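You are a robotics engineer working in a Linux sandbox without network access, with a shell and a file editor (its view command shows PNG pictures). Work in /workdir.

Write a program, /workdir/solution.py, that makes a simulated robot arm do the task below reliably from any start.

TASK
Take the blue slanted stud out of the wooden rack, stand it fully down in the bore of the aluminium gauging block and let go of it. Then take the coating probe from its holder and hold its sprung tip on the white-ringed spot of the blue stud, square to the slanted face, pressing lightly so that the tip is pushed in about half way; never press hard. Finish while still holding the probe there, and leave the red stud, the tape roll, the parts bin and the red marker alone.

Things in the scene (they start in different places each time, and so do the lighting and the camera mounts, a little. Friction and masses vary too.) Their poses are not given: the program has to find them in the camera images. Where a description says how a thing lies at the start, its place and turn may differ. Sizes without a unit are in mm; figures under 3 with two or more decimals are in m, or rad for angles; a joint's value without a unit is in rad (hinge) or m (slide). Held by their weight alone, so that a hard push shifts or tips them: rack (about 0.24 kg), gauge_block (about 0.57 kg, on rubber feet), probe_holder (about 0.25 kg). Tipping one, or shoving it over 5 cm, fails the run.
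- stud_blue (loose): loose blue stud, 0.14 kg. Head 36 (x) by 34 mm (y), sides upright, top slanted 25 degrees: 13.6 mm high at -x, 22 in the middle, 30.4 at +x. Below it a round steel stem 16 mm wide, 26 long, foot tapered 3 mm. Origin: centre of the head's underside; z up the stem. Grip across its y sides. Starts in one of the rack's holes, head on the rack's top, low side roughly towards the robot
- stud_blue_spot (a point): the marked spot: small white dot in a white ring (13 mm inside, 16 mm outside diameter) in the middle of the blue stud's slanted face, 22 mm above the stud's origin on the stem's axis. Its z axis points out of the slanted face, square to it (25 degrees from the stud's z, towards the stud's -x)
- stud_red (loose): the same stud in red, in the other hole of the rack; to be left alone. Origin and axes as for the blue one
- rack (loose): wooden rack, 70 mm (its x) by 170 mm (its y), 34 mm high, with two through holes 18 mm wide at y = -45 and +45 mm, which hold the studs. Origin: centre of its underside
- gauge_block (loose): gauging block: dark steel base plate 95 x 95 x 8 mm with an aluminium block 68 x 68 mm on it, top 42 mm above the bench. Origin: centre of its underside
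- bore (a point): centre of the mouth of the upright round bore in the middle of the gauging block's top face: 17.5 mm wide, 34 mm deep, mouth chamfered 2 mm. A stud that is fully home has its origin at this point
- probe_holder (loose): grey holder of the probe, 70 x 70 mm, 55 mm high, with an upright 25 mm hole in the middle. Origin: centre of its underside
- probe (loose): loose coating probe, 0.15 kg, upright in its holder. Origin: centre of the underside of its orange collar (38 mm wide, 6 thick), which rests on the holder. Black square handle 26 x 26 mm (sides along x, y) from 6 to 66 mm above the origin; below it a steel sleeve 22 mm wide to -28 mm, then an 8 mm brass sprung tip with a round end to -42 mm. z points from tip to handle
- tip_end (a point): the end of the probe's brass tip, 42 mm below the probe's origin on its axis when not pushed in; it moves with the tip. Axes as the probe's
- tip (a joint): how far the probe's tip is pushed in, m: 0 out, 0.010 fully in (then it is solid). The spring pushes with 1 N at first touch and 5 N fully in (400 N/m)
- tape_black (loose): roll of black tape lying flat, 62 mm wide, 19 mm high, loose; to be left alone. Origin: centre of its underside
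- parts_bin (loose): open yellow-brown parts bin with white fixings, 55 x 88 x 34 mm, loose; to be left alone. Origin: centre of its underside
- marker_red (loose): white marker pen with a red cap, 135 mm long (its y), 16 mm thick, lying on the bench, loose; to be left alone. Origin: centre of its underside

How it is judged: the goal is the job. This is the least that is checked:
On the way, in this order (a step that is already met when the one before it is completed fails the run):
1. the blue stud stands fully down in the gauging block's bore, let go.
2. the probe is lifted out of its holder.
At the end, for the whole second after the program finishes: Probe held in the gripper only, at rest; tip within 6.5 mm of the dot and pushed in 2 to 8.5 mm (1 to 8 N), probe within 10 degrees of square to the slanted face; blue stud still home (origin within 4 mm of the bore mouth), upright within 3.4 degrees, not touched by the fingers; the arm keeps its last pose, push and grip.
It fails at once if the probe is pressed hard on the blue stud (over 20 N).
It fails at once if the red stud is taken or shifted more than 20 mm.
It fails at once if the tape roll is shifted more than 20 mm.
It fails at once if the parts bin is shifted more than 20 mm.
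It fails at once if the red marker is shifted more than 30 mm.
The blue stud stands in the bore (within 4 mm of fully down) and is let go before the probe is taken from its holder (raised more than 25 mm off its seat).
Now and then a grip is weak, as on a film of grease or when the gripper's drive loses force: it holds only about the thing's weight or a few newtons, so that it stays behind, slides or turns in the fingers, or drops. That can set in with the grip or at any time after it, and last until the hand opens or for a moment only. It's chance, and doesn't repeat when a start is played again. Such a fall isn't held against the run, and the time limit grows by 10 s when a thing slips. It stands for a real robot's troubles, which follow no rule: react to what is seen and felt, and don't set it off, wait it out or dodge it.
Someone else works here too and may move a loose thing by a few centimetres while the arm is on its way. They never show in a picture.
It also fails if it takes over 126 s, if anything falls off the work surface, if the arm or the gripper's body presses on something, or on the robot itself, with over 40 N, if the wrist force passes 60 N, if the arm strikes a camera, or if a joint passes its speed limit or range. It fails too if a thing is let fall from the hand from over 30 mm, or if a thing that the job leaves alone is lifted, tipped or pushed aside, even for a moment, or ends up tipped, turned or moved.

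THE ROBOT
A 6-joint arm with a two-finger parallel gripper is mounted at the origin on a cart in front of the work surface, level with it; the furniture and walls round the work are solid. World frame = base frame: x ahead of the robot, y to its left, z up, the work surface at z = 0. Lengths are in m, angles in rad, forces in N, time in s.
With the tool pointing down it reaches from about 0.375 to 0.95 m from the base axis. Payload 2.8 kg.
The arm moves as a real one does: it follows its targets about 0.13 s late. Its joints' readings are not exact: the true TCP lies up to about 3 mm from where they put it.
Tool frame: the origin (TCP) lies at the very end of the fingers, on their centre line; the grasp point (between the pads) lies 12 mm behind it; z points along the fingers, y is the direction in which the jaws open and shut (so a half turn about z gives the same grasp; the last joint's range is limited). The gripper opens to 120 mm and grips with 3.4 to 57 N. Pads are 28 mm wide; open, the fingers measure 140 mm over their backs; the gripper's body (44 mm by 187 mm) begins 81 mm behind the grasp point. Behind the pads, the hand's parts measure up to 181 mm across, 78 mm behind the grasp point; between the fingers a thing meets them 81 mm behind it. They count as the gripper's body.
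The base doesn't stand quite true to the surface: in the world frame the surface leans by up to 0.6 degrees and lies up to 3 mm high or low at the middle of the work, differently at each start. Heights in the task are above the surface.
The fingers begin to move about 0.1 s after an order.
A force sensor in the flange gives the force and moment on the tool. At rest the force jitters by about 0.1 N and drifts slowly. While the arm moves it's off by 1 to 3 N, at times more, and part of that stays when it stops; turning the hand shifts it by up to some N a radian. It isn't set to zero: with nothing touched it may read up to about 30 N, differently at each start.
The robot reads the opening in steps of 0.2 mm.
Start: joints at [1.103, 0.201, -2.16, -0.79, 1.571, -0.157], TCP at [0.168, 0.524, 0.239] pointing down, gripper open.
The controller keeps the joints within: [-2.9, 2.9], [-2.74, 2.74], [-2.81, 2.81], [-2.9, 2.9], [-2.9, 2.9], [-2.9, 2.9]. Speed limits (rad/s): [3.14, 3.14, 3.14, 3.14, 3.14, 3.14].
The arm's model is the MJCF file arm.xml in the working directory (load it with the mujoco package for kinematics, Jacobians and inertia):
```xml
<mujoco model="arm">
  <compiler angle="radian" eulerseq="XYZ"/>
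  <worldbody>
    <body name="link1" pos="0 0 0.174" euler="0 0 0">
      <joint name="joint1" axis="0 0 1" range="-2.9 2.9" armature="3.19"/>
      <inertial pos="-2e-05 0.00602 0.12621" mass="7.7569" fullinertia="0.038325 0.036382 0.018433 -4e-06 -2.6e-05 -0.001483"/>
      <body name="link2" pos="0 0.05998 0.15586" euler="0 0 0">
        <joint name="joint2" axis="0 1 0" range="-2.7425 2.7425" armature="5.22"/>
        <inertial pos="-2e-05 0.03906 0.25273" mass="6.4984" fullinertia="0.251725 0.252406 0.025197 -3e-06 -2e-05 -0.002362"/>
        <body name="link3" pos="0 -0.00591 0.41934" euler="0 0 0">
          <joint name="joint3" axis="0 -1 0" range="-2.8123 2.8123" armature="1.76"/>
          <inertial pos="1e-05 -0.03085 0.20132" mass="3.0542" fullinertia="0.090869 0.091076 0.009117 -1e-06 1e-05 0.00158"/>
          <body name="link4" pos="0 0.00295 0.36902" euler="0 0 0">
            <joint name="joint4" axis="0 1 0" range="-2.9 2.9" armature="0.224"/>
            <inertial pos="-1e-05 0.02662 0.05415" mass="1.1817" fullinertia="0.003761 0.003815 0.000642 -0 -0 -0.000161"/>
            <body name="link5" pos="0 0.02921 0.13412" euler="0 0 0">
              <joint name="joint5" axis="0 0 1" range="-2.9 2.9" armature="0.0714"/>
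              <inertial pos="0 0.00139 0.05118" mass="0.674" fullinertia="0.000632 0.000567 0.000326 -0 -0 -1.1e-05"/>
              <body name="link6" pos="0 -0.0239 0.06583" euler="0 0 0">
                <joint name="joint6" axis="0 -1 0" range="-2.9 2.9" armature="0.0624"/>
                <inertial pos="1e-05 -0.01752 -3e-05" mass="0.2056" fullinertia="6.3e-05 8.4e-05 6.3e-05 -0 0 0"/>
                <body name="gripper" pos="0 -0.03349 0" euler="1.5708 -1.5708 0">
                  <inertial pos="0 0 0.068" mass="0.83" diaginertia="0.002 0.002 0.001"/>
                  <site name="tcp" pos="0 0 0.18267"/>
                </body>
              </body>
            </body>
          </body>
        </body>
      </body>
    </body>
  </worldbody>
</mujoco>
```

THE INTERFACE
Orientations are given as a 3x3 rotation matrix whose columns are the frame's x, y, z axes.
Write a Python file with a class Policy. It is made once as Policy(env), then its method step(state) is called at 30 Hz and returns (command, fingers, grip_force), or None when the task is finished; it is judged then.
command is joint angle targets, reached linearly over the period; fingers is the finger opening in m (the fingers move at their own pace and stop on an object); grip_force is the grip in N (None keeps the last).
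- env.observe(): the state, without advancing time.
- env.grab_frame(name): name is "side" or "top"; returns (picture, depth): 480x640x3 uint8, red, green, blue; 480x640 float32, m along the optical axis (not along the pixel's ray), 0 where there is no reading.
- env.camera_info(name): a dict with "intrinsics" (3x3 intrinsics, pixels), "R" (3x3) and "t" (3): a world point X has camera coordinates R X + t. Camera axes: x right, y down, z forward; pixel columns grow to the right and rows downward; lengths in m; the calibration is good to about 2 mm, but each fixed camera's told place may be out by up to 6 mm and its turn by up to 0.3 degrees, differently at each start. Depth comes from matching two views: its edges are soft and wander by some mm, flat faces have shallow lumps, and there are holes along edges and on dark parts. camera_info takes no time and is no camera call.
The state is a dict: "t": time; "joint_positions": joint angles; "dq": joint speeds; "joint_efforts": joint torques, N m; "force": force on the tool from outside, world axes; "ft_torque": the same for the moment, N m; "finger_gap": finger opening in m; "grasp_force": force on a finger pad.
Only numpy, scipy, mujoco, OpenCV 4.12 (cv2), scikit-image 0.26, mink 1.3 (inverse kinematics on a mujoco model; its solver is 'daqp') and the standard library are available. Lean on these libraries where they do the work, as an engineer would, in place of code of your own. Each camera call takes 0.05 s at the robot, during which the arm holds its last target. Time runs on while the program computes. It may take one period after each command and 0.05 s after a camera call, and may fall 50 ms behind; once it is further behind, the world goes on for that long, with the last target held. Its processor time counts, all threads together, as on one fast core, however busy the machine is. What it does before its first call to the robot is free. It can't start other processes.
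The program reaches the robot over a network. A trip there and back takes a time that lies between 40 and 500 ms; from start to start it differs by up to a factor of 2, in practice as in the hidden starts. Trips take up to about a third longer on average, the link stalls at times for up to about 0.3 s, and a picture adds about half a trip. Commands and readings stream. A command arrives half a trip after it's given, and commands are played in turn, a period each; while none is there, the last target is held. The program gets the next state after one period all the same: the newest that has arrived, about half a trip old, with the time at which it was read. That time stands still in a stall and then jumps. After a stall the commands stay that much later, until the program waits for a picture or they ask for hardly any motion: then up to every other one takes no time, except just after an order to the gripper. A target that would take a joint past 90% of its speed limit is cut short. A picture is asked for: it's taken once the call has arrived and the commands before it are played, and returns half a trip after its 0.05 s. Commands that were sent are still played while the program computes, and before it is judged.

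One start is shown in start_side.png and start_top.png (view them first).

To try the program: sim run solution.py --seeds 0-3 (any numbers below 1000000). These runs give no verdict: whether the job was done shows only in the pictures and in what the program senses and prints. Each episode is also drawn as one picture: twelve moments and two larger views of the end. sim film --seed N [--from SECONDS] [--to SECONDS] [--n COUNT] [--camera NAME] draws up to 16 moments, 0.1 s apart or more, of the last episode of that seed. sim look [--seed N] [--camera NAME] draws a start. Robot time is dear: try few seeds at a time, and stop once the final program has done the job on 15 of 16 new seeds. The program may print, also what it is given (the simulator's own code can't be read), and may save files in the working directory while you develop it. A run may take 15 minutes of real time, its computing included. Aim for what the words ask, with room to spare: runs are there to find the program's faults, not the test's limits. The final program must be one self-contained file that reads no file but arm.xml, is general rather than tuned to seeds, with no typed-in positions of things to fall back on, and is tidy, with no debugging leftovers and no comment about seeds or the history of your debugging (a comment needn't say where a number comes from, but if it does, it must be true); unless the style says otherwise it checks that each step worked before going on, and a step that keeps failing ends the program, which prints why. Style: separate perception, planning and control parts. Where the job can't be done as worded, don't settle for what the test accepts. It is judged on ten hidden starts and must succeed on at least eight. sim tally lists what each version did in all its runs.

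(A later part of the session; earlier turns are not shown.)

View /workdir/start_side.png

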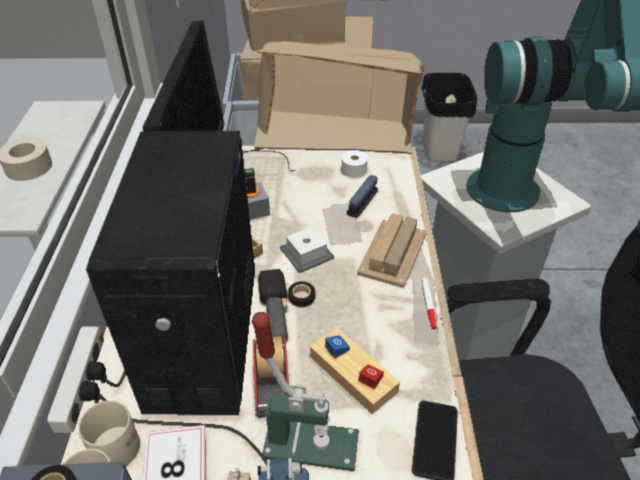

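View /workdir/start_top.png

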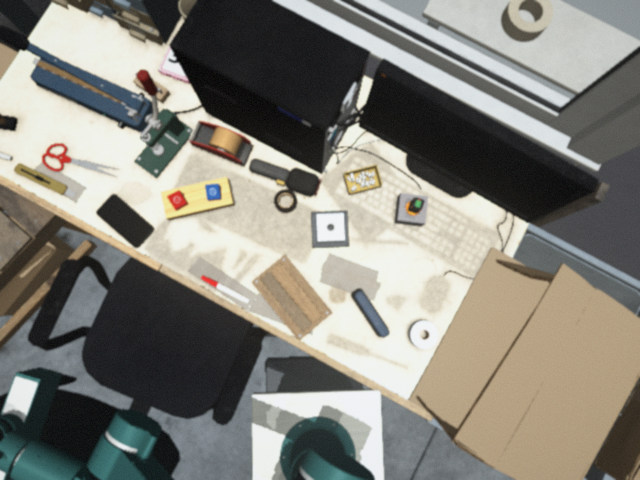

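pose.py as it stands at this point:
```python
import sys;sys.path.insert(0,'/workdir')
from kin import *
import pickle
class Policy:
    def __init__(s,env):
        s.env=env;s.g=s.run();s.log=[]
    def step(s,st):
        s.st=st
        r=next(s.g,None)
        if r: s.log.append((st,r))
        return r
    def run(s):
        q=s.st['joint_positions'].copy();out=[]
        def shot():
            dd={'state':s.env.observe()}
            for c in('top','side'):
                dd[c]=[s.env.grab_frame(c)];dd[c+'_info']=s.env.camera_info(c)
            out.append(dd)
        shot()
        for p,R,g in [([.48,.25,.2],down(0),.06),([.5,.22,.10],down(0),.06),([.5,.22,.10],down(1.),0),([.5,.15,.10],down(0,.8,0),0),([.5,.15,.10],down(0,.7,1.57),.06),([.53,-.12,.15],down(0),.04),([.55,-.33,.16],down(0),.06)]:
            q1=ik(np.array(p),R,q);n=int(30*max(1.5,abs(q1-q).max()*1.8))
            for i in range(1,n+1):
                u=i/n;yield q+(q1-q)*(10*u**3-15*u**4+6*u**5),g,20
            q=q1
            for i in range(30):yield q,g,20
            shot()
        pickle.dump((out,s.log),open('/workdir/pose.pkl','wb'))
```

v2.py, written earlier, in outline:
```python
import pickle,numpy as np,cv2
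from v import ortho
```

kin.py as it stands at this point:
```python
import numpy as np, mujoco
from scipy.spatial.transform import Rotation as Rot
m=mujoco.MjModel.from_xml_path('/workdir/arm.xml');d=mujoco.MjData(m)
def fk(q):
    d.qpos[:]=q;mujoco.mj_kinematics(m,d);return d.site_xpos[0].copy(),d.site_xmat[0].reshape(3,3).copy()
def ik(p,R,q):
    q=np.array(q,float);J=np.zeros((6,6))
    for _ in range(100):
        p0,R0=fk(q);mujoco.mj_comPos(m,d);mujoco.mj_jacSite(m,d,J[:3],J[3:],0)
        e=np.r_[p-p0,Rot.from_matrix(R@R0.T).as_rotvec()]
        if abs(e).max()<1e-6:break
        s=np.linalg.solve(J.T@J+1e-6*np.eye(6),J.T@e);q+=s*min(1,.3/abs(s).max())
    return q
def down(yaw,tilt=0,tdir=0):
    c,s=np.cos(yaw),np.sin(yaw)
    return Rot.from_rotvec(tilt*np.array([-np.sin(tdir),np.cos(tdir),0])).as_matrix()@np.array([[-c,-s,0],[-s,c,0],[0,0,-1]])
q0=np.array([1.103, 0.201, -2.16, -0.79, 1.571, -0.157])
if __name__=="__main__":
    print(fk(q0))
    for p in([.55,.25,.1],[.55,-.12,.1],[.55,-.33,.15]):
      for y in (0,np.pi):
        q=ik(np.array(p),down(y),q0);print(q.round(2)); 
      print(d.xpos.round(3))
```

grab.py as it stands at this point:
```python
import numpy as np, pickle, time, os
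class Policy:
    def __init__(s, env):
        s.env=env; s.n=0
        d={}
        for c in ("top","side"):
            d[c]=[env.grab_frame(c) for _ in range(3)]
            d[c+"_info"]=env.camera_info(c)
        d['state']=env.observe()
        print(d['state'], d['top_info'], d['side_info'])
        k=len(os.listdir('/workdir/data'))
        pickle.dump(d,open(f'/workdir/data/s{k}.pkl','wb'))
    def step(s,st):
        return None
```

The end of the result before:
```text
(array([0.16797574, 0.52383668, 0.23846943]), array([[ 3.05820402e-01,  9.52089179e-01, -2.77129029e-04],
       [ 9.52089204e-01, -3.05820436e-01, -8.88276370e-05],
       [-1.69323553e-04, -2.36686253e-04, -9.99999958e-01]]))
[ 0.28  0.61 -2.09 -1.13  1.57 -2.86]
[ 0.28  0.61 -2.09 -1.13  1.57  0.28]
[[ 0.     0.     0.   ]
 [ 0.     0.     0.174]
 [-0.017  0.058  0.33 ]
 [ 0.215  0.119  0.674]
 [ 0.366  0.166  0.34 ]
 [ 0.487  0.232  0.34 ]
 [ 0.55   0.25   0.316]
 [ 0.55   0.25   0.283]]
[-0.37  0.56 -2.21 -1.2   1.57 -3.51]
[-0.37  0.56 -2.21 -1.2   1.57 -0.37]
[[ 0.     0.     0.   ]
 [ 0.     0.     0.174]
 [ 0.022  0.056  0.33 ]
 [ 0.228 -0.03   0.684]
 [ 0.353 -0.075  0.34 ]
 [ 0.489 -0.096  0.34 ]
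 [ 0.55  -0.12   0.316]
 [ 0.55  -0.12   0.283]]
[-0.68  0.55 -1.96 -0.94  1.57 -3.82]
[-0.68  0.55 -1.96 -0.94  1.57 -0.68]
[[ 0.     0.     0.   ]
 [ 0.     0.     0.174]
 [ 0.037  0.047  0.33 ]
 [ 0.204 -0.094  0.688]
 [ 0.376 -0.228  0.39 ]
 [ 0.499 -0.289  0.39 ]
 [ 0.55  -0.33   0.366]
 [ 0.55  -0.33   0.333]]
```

```bash
cd /workdir; sed -i 's/\[\[-c,-s,0\],\[-s,c,0\],\[0,0,-1\]\]/[[c,s,0],[s,-c,0],[0,0,-1]]/' kin.py; sim run pose.py --seeds 1; ls pics; cat > v3.py <<'E'
import pickle,cv2,numpy as np
from kin import *
out,log=pickle.load(open('pose.pkl','rb'))
for c in('top','side'):
  T=[]
  for d in out:
    i=d[c+'_info'];p,R=fk(d['state']['joint_positions']);uv=i['intrinsics']@(i['R']@p+i['t']);uv=uv[:2]/uv[2]
    s=3;M=np.array([[s,0,240-s*uv[0]],[0,s,300-s*uv[1]]])
    im=cv2.warpAffine(d[c][0][0],M,(480,480),flags=cv2.INTER_CUBIC);cv2.circle(im,(240,300),2,(255,0,255),-1);T.append(im)
  cv2.imwrite(f'pics/P{c}.png',np.vstack([np.hstack(T[:4]),np.hstack(T[4:])])[...,::-1])
E
python v3.py
```

View /workdir/pics/Pside.png

View /workdir/pics/Ptop.png

```text
seed 1: ran (25.94 s)
  peaks (forces smoothed over 0.04 s; joint_speed as a share of its limit): {'wrist_N': 1.4, 'joint_speed': 0.33}
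seed 1 drawn, picture: /workdir/pics/film_9_1.png
1 run
D.png
H.png
S.png
T.png
film_9_1.png
```

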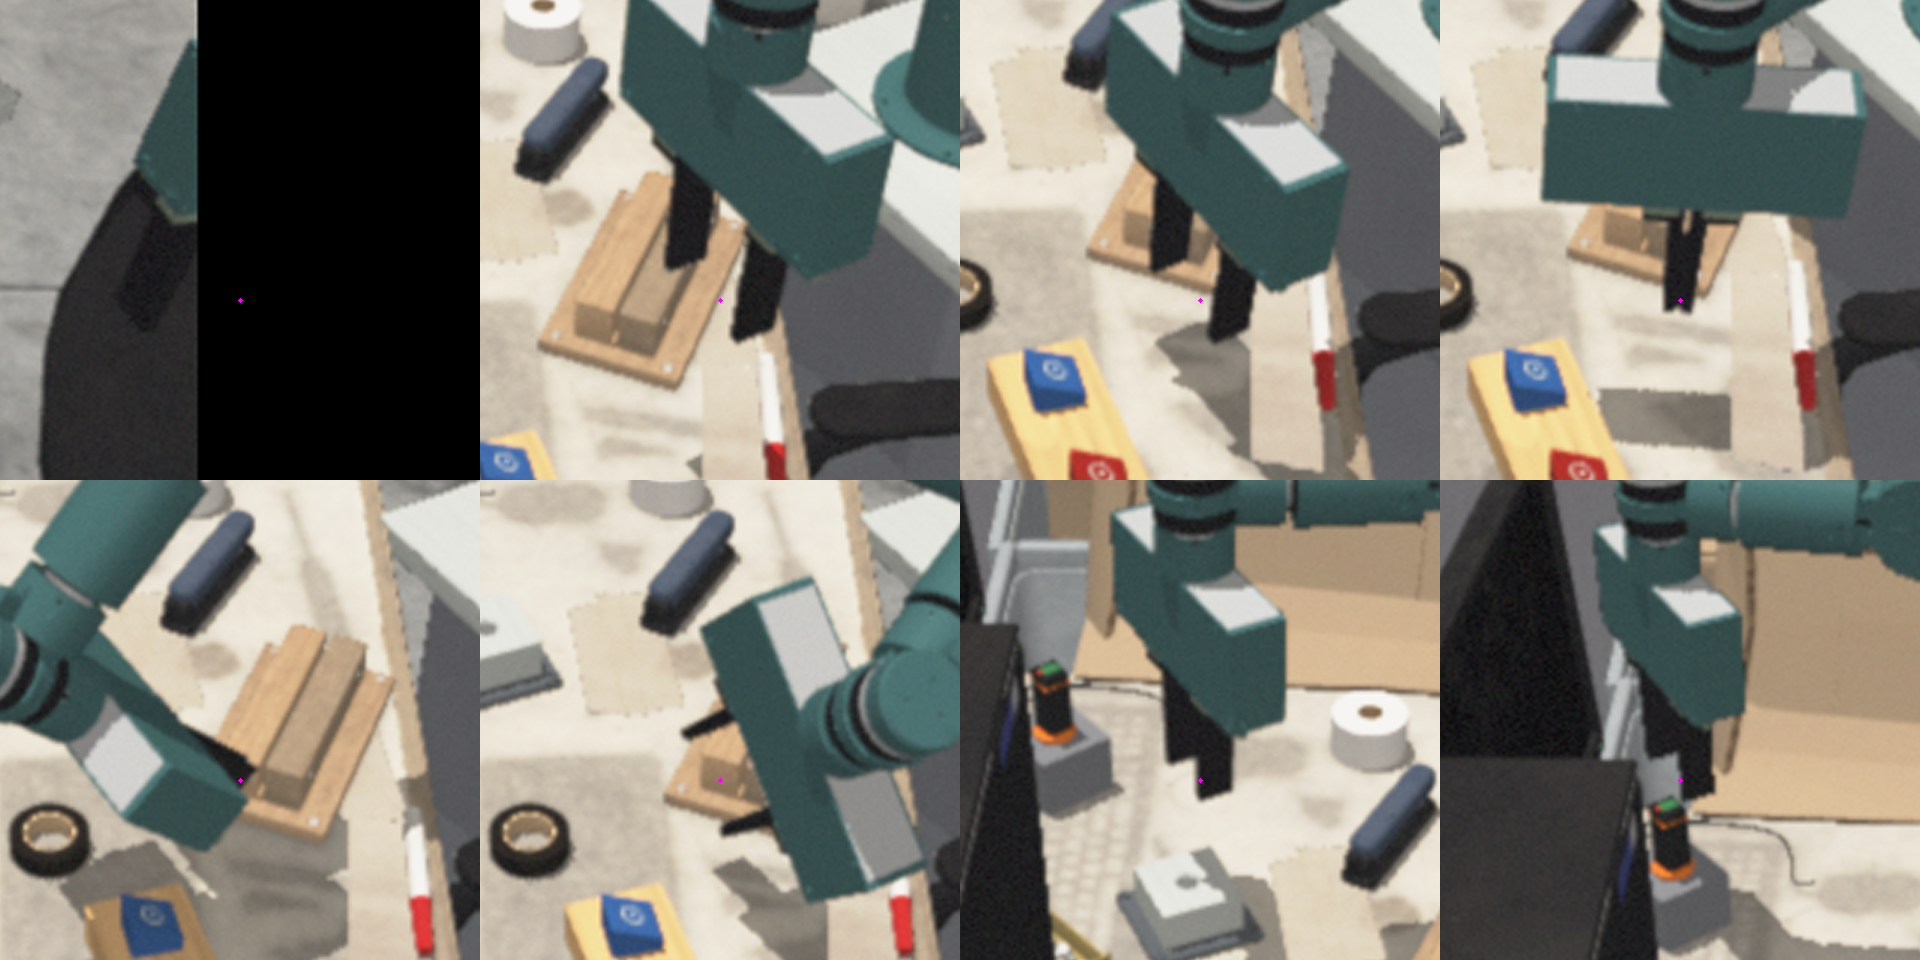

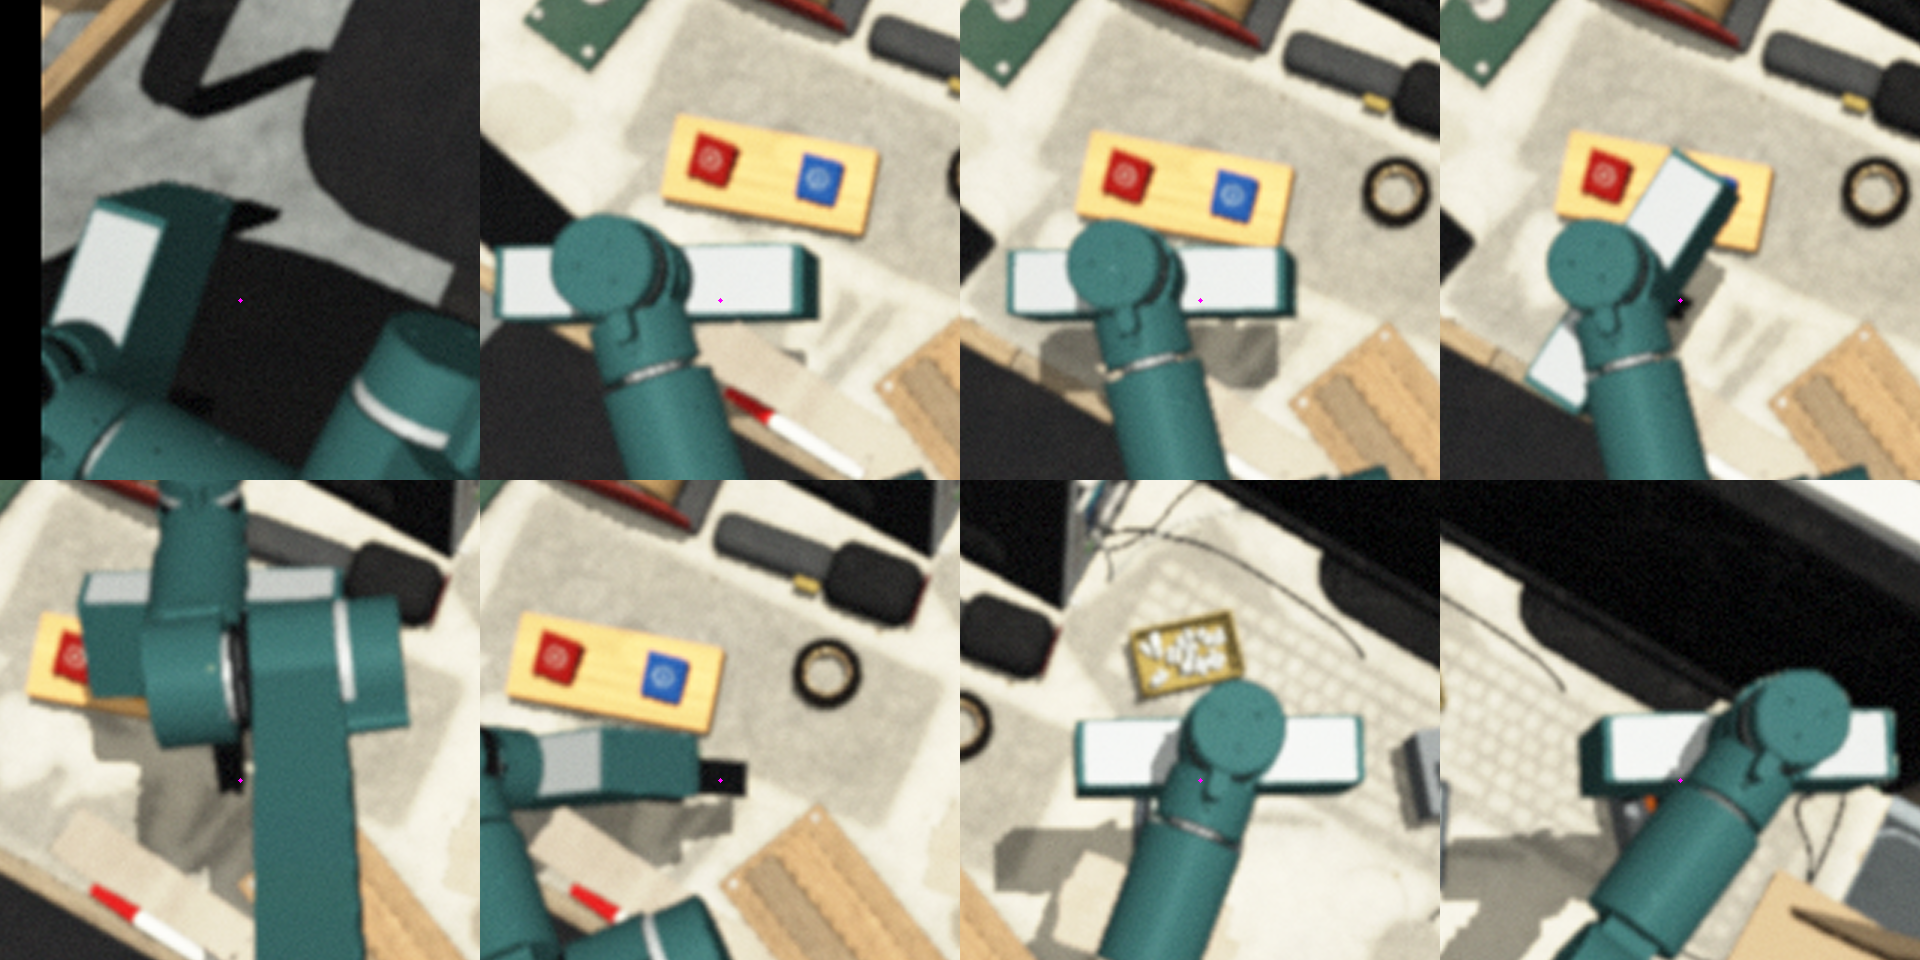

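```bash
cd /workdir; cat > plot.py <<'E'
import cv2,numpy as np
def plot(fn,t,rows,W=1700,H=230):
    ims=[];t=np.array(t)
    for name,Y in rows:
        Y=np.array(Y,float).reshape(len(t),-1);im=np.full((H,W,3),255,'u1');lo,hi=np.nanmin(Y),np.nanmax(Y);hi+=1e-9
        X=60+(t-t[0])/(t[-1]-t[0])*(W-70)
        for s in np.arange(np.ceil(t[0]),t[-1],1 if t[-1]-t[0]<45 else 2):
            x=int(60+(s-t[0])/(t[-1]-t[0])*(W-70));cv2.line(im,(x,0),(x,H),(230,230,230));cv2.putText(im,f'{s:.0f}',(x,H-2),0,.35,(0,0,0))
        for v in np.linspace(lo,hi,5):
            y=int(H-15-(v-lo)/(hi-lo)*(H-30));cv2.line(im,(60,y),(W,y),(230,230,230));cv2.putText(im,f'{v:.4g}',(0,y),0,.4,(0,0,0))
        for k in range(Y.shape[1]):
            cv2.polylines(im,[np.c_[X,H-15-(Y[:,k]-lo)/(hi-lo)*(H-30)].astype('i4')],False,[(0,0,220),(0,160,0),(220,0,0),(0,170,200),(200,0,200),(0,0,0)][k],1,16)
        cv2.putText(im,name,(70,14),0,.5,(0,0,0));ims.append(im)
    cv2.imwrite(fn,np.vstack(ims))
E
cat > v4.py <<'E'
import pickle,cv2,numpy as np
from kin import *
from plot import plot
out,log=pickle.load(open('pose.pkl','rb'))
t=[s['t'] for s,_ in log]
plot('pics/L.png',t,[('F',[s['force']-log[0][0]['force'] for s,_ in log]),('M',[s['ft_torque']-log[0][0]['ft_torque'] for s,_ in log]),('qerr',[np.clip(s['joint_positions']-c[0],-.005,.005) for s,c in log]),('perr',[np.clip(fk(s['joint_positions'])[0]-fk(c[0])[0],-.004,.004) for s,c in log]),('gap',[[s['finger_gap'],c[1]] for s,c in log])])
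print(np.round(np.diff(t)[:80],3))
T=[]
for k in (0,2,4,6):
  d=pickle.load(open(f'data/s{k}.pkl','rb'));row=[]
  for c in('top','side'):
    im=np.mean([f[0] for f in d[c]],0).astype('u1');h=cv2.cvtColor(im,cv2.COLOR_RGB2HSV)
    m=((h[...,0]>6)&(h[...,0]<16)&(h[...,1]>190)&(h[...,2]>170));m[:130]=0;m[330:]=0;m[:,:230 if c=='side' else 380]=0;m[:,470 if c=='top' else 310:]=0
    if c=='side':m[230:]=0
    v,u=np.median(np.argwhere(m),0).astype(int)
    row.append(cv2.resize(im[v-30:v+30,u-24:u+24],None,fx=8,fy=8,interpolation=cv2.INTER_NEAREST))
  T.append(np.vstack(row))
cv2.imwrite('pics/Z.png',np.hstack(T)[...,::-1])
E
python v4.py
```

View /workdir/pics/L.png

View /workdir/pics/Z.png

View /workdir/pics/film_9_1.png

```text
[0.658 0.025 0.033 0.067 0.033 0.042 0.033 0.008 0.033 0.067 0.033 0.033
 0.017 0.033 0.05  0.033 0.025 0.033 0.033 0.033 0.025 0.033 0.033 0.025
 0.025 0.033 0.067 0.025 0.033 0.025 0.033 0.025 0.05  0.033 0.033 0.033
 0.042 0.025 0.008 0.033 0.017 0.033 0.075 0.033 0.033 0.042 0.025 0.025
 0.033 0.042 0.033 0.033 0.033 0.033 0.042 0.025 0.033 0.033 0.033 0.025
 0.025 0.05  0.033 0.033 0.033 0.042 0.033 0.033 0.017 0.033 0.05  0.033
 0.017 0.033 0.033 0.758 0.05  0.025 0.033 0.025]
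numpy/_core/fromnumeric.py:3860: RuntimeWarning: Mean of empty slice.
  return _methods._mean(a, axis=axis, dtype=dtype,
numpy/_core/_methods.py:136: RuntimeWarning: invalid value encountered in divide
  ret = um.true_divide(
/workdir/v4.py:15: RuntimeWarning: invalid value encountered in cast
  v,u=np.median(np.argwhere(m),0).astype(int)
/workdir/v4.py:16: RuntimeWarning: overflow encountered in scalar subtract
  row.append(cv2.resize(im[v-30:v+30,u-24:u+24],None,fx=8,fy=8,interpolation=cv2.INTER_NEAREST))
Traceback (most recent call last):
  File "/workdir/v4.py", line 16, in <module>
    row.append(cv2.resize(im[v-30:v+30,u-24:u+24],None,fx=8,fy=8,interpolation=cv2.INTER_NEAREST))
               ~~~~~~~~~~^^^^^^^^^^^^^^^^^^^^^^^^^^^^^^^^^^^^^^^^^^^^^^^^^^^^^^^^^^^^^^^^^^^^^^^^
cv2.error: OpenCV(4.12.0) /io/opencv/modules/imgproc/src/resize.cpp:4208: error: (-215:Assertion failed) !ssize.empty() in function 'resize'
```

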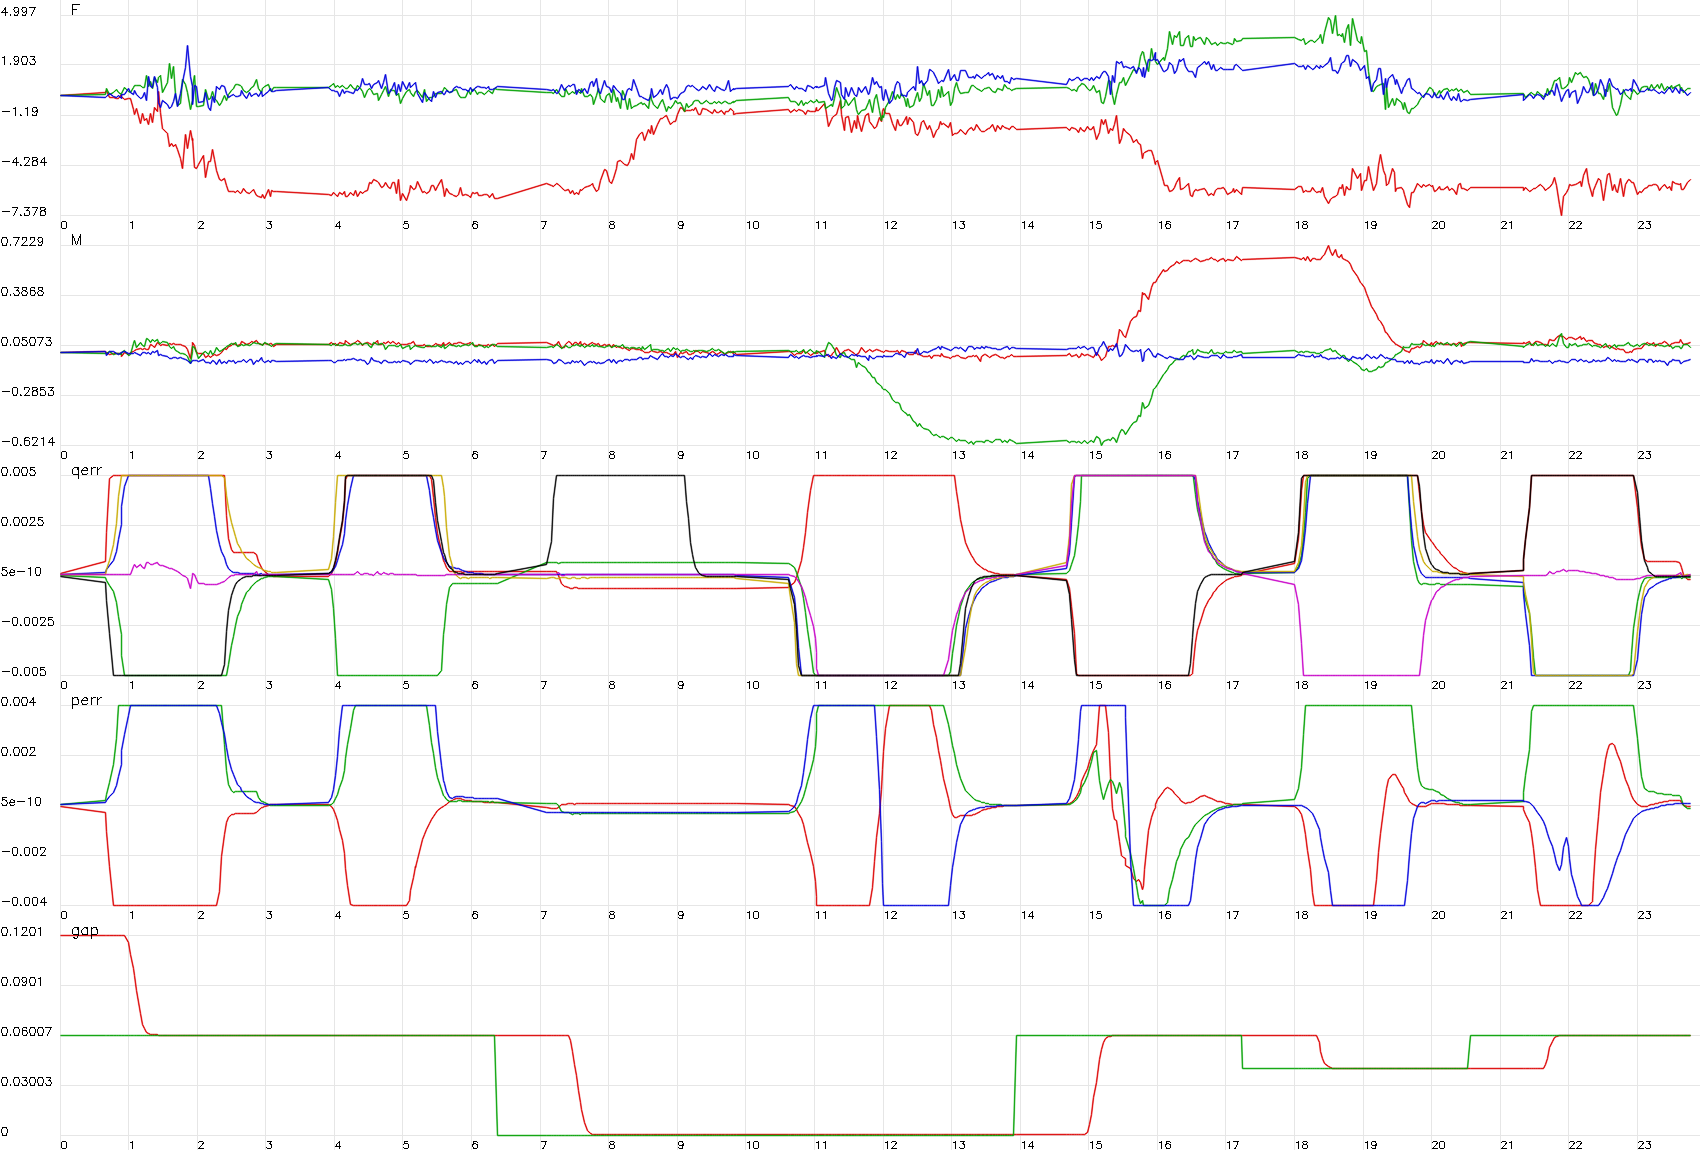

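```text
The path /workdir/pics/Z.png does not exist. Please provide a valid path.
```

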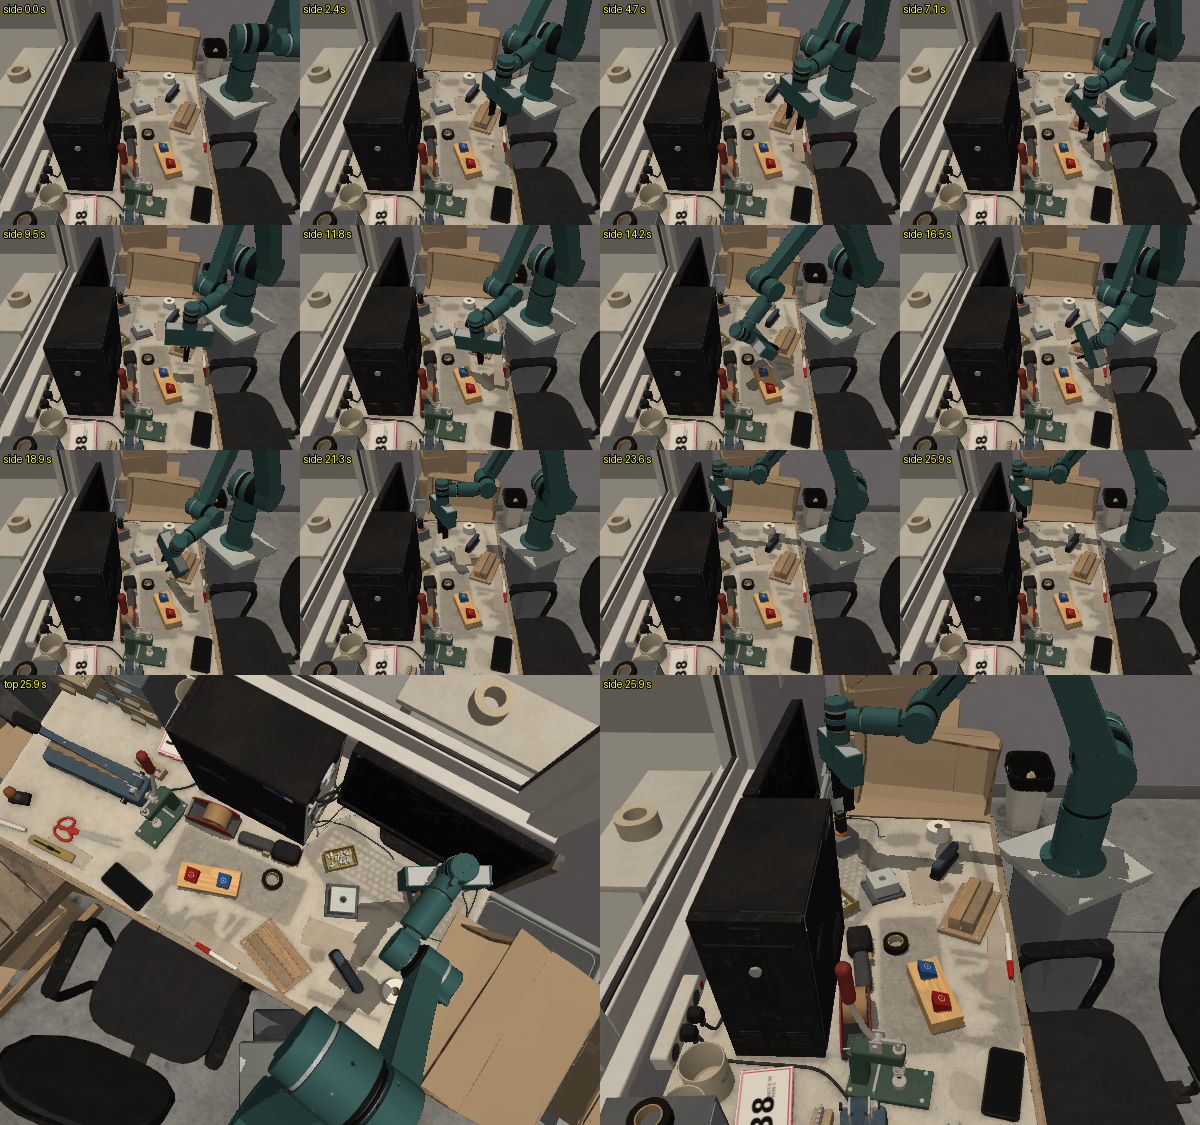

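```bash
cd /workdir; cat > v5.py <<'E'
import pickle,cv2,numpy as np
T=[]
for k in (0,2,4,5,6):
  d=pickle.load(open(f'data/s{k}.pkl','rb'));row=[]
  for c in('top','side'):
    im=np.mean([f[0] for f in d[c]],0).astype('u1');f=im.astype(float)
    s=f[...,1]-np.maximum(f[...,0],f[...,2]); 
    s=cv2.GaussianBlur(s,(0,0),1);box=(150,300,380,490) if c=='top' else (130,200,230,310)
    s=s[box[0]:box[1],box[2]:box[3]];v,u=np.unravel_index(s.argmax(),s.shape);v+=box[0];u+=box[2]
    print(k,c,im[v,u],s.max())
    if c=='side':v+=20
    row.append(cv2.resize(im[v-30:v+30,u-24:u+24],None,fx=8,fy=8,interpolation=cv2.INTER_NEAREST))
  for c,box in (('top',(150,300,130,300)),('side',(280,420,260,440))):
    im=np.mean([f[0] for f in d[c]],0).astype('u1');f=im.astype(float)
    s=cv2.GaussianBlur(f[...,2]-f[...,0],(0,0),4)[box[0]:box[1],box[2]:box[3]];v,u=np.unravel_index(s.argmax(),s.shape);v+=box[0];u+=box[2]
    row.append(cv2.resize(im[v-18:v+18,u-24:u+24],None,fx=8,fy=8,interpolation=cv2.INTER_NEAREST))
  T.append(np.vstack(row))
cv2.imwrite('pics/Z.png',np.hstack(T)[...,::-1])
E
python v5.py
```

View /workdir/pics/Z.png

```text
0 top [ 80 173 106] 64.19147388909376
0 side [ 77 148  97] 41.97181277706062
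2 top [ 56 133  77] 52.931713853992804
2 side [ 71 131  89] 33.53558054065575
4 top [ 79 187 107] 75.52593713145035
4 side [ 88 162 105] 45.91193474615143
5 top [133 214 156] 56.13724012169013
5 side [ 80 152 100] 43.52187967533915
6 top [ 94 186 116] 67.53389959878012
6 side [ 74 142  88] 40.8610013864436
```

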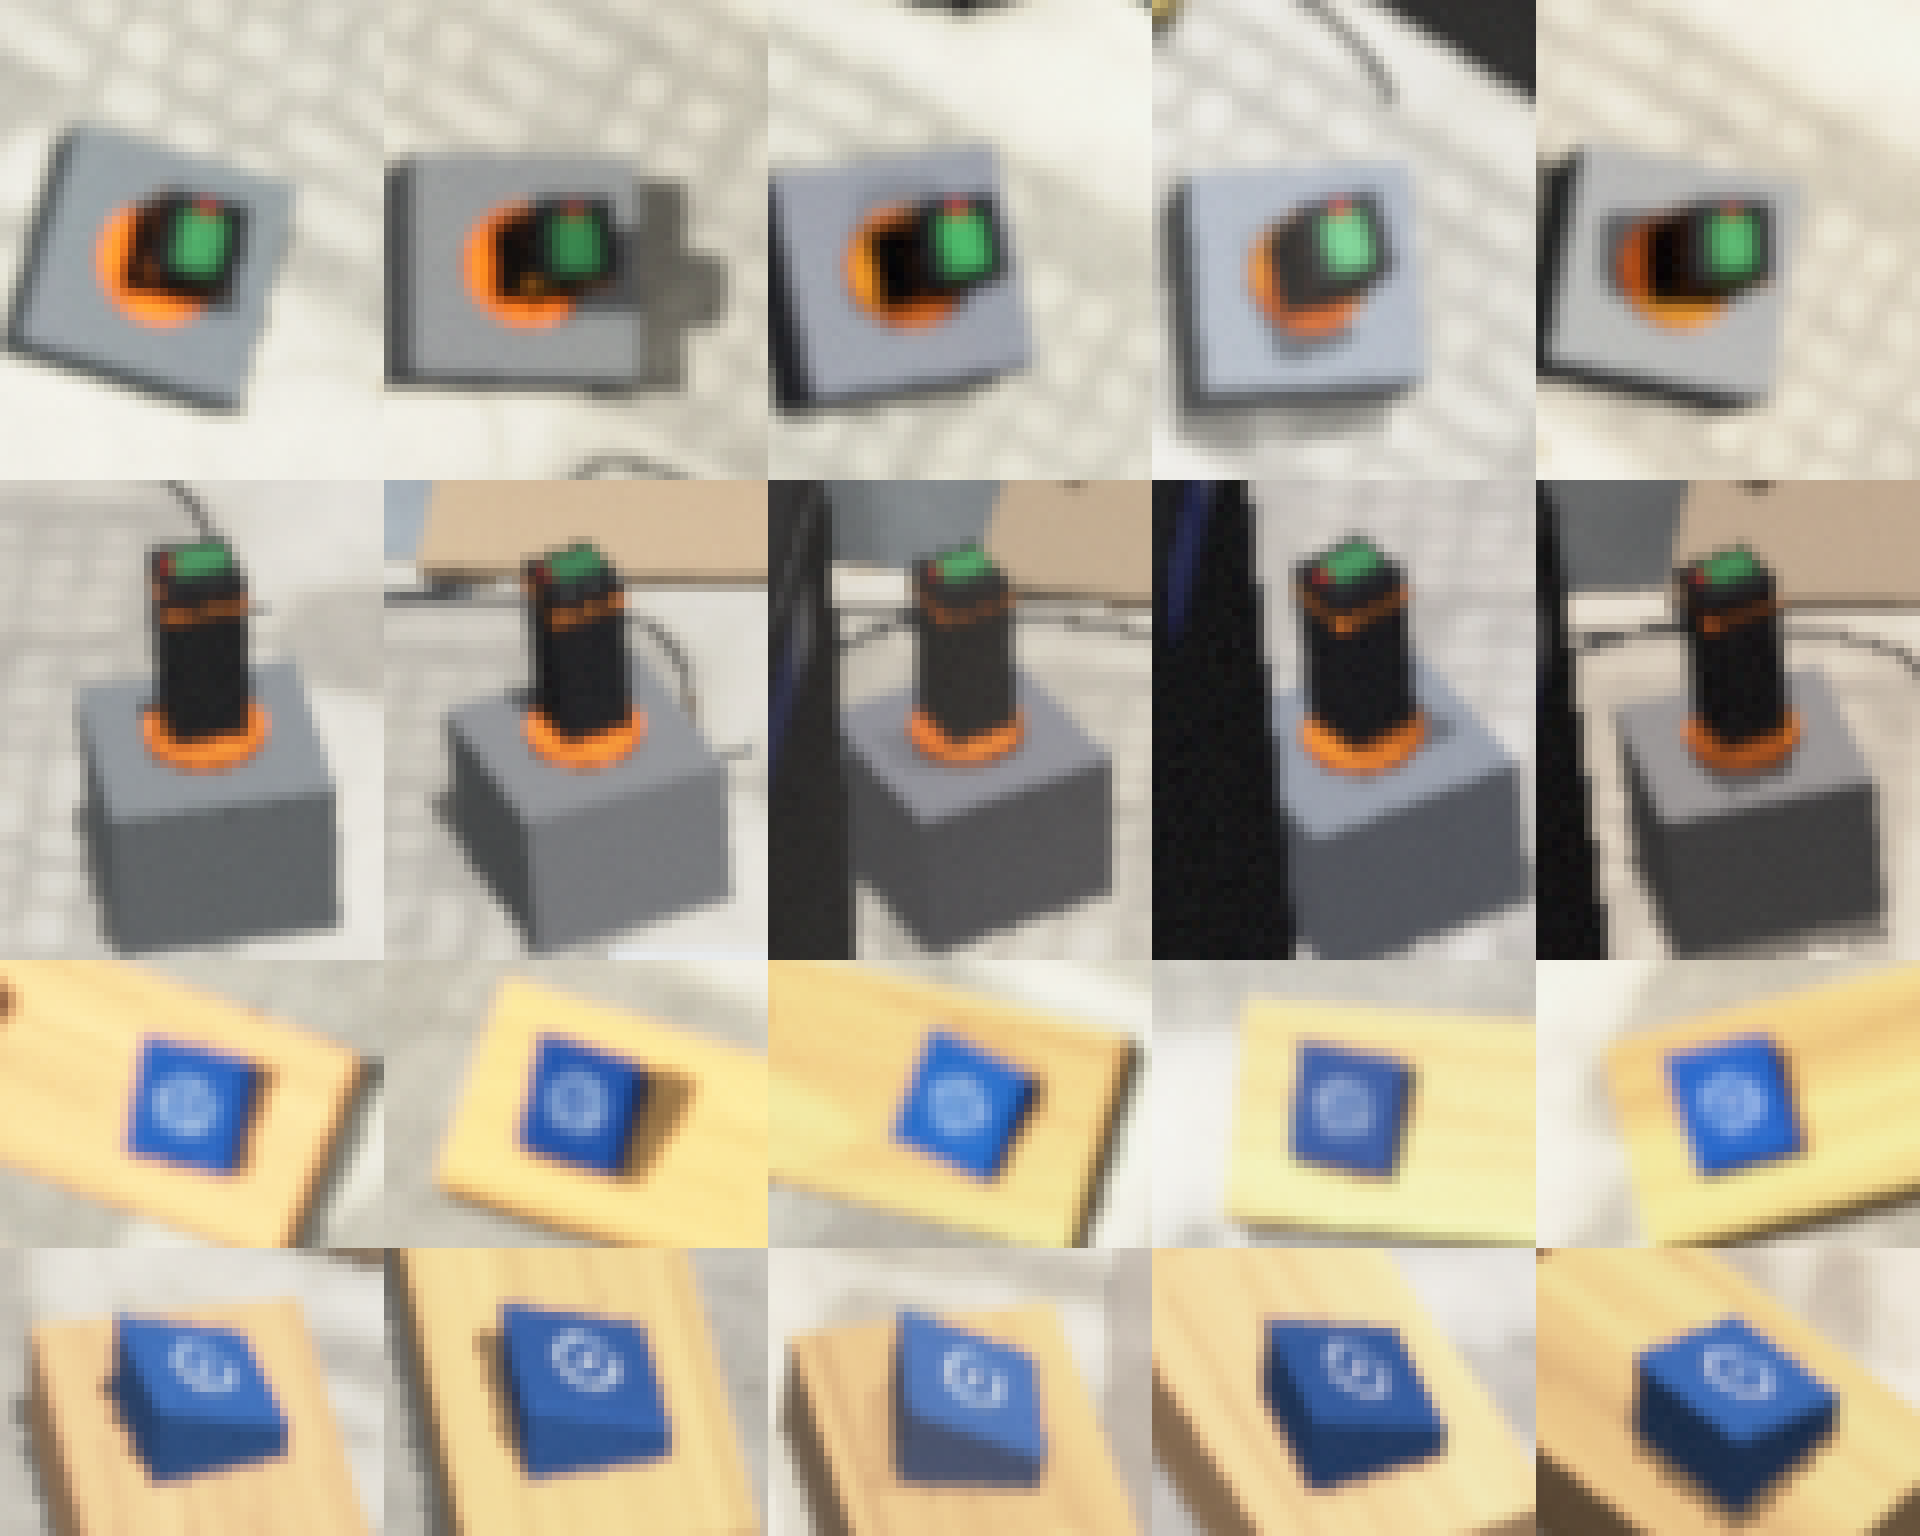

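```bash
cd /workdir; cat > v6.py <<'E'
import pickle,cv2,numpy as np
from kin import *
from v2 import cloud
for k in range(8):
    d=pickle.load(open(f'data/s{k}.pkl','rb'));print(d['state']['joint_positions'].round(4))
out,log=pickle.load(open('pose.pkl','rb'))
T=[]
for c,k in (('side',3),('side',2),('side',5),('side',4),('top',2),('top',5)):
    d=out[k];i=d[c+'_info'];p,R=fk(d['state']['joint_positions'])
    def pr(X):
        uv=(X@R.T+p)@i['R'].T+i['t'];uv=uv@i['intrinsics'].T;return uv[:,:2]/uv[:,2:]
    uv=pr(np.array([[0,0,-.1]]))[0];s=4.5
    M=np.array([[s,0,320-s*uv[0]],[0,s,320-s*uv[1]]])
    im=cv2.warpAffine(d[c][0][0],M,(640,640),flags=cv2.INTER_CUBIC);im=(255*(im/255)**.6).astype('u1')
    def box(x,y0,y1,z0,z1):
        V=np.array([[a,b,c] for a in(-x,x) for b in (y0,y1) for c in (z0,z1)]);u=(pr(V)*s+M[:,2]).astype(int)
        for a in range(8):
            for b in (1,2,4):
                if not a&b: cv2.line(im,u[a],u[a|b],(255,0,255),1)
    g=d['state']['finger_gap']/2
    box(.022,-.0935,.0935,-.093,-.165);box(.014,g,g+.01,0,-.09);box(.014,-g,-g-.01,0,-.09)
    T.append(im)
cv2.imwrite('pics/Z.png',np.vstack([np.hstack(T[:3]),np.hstack(T[3:])])[...,::-1])
E
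python v6.py
```

View /workdir/pics/Z.png

```text
[ 1.1026  0.2056 -2.1607 -0.7857  1.5708 -0.1574]
[ 1.1027  0.2009 -2.1669 -0.7858  1.5708 -0.1574]
[ 1.1026  0.2009 -2.1669 -0.7858  1.5708 -0.1574]
[ 1.1025  0.2056 -2.1607 -0.7857  1.5708 -0.1574]
[ 1.1026  0.2055 -2.1607 -0.7857  1.5708 -0.1574]
[ 1.1027  0.2055 -2.1669 -0.7857  1.5708 -0.1574]
[ 1.1026  0.2056 -2.1668 -0.7858  1.5708 -0.1574]
[ 1.1026  0.2007 -2.1604 -0.7857  1.5708 -0.1574]
```

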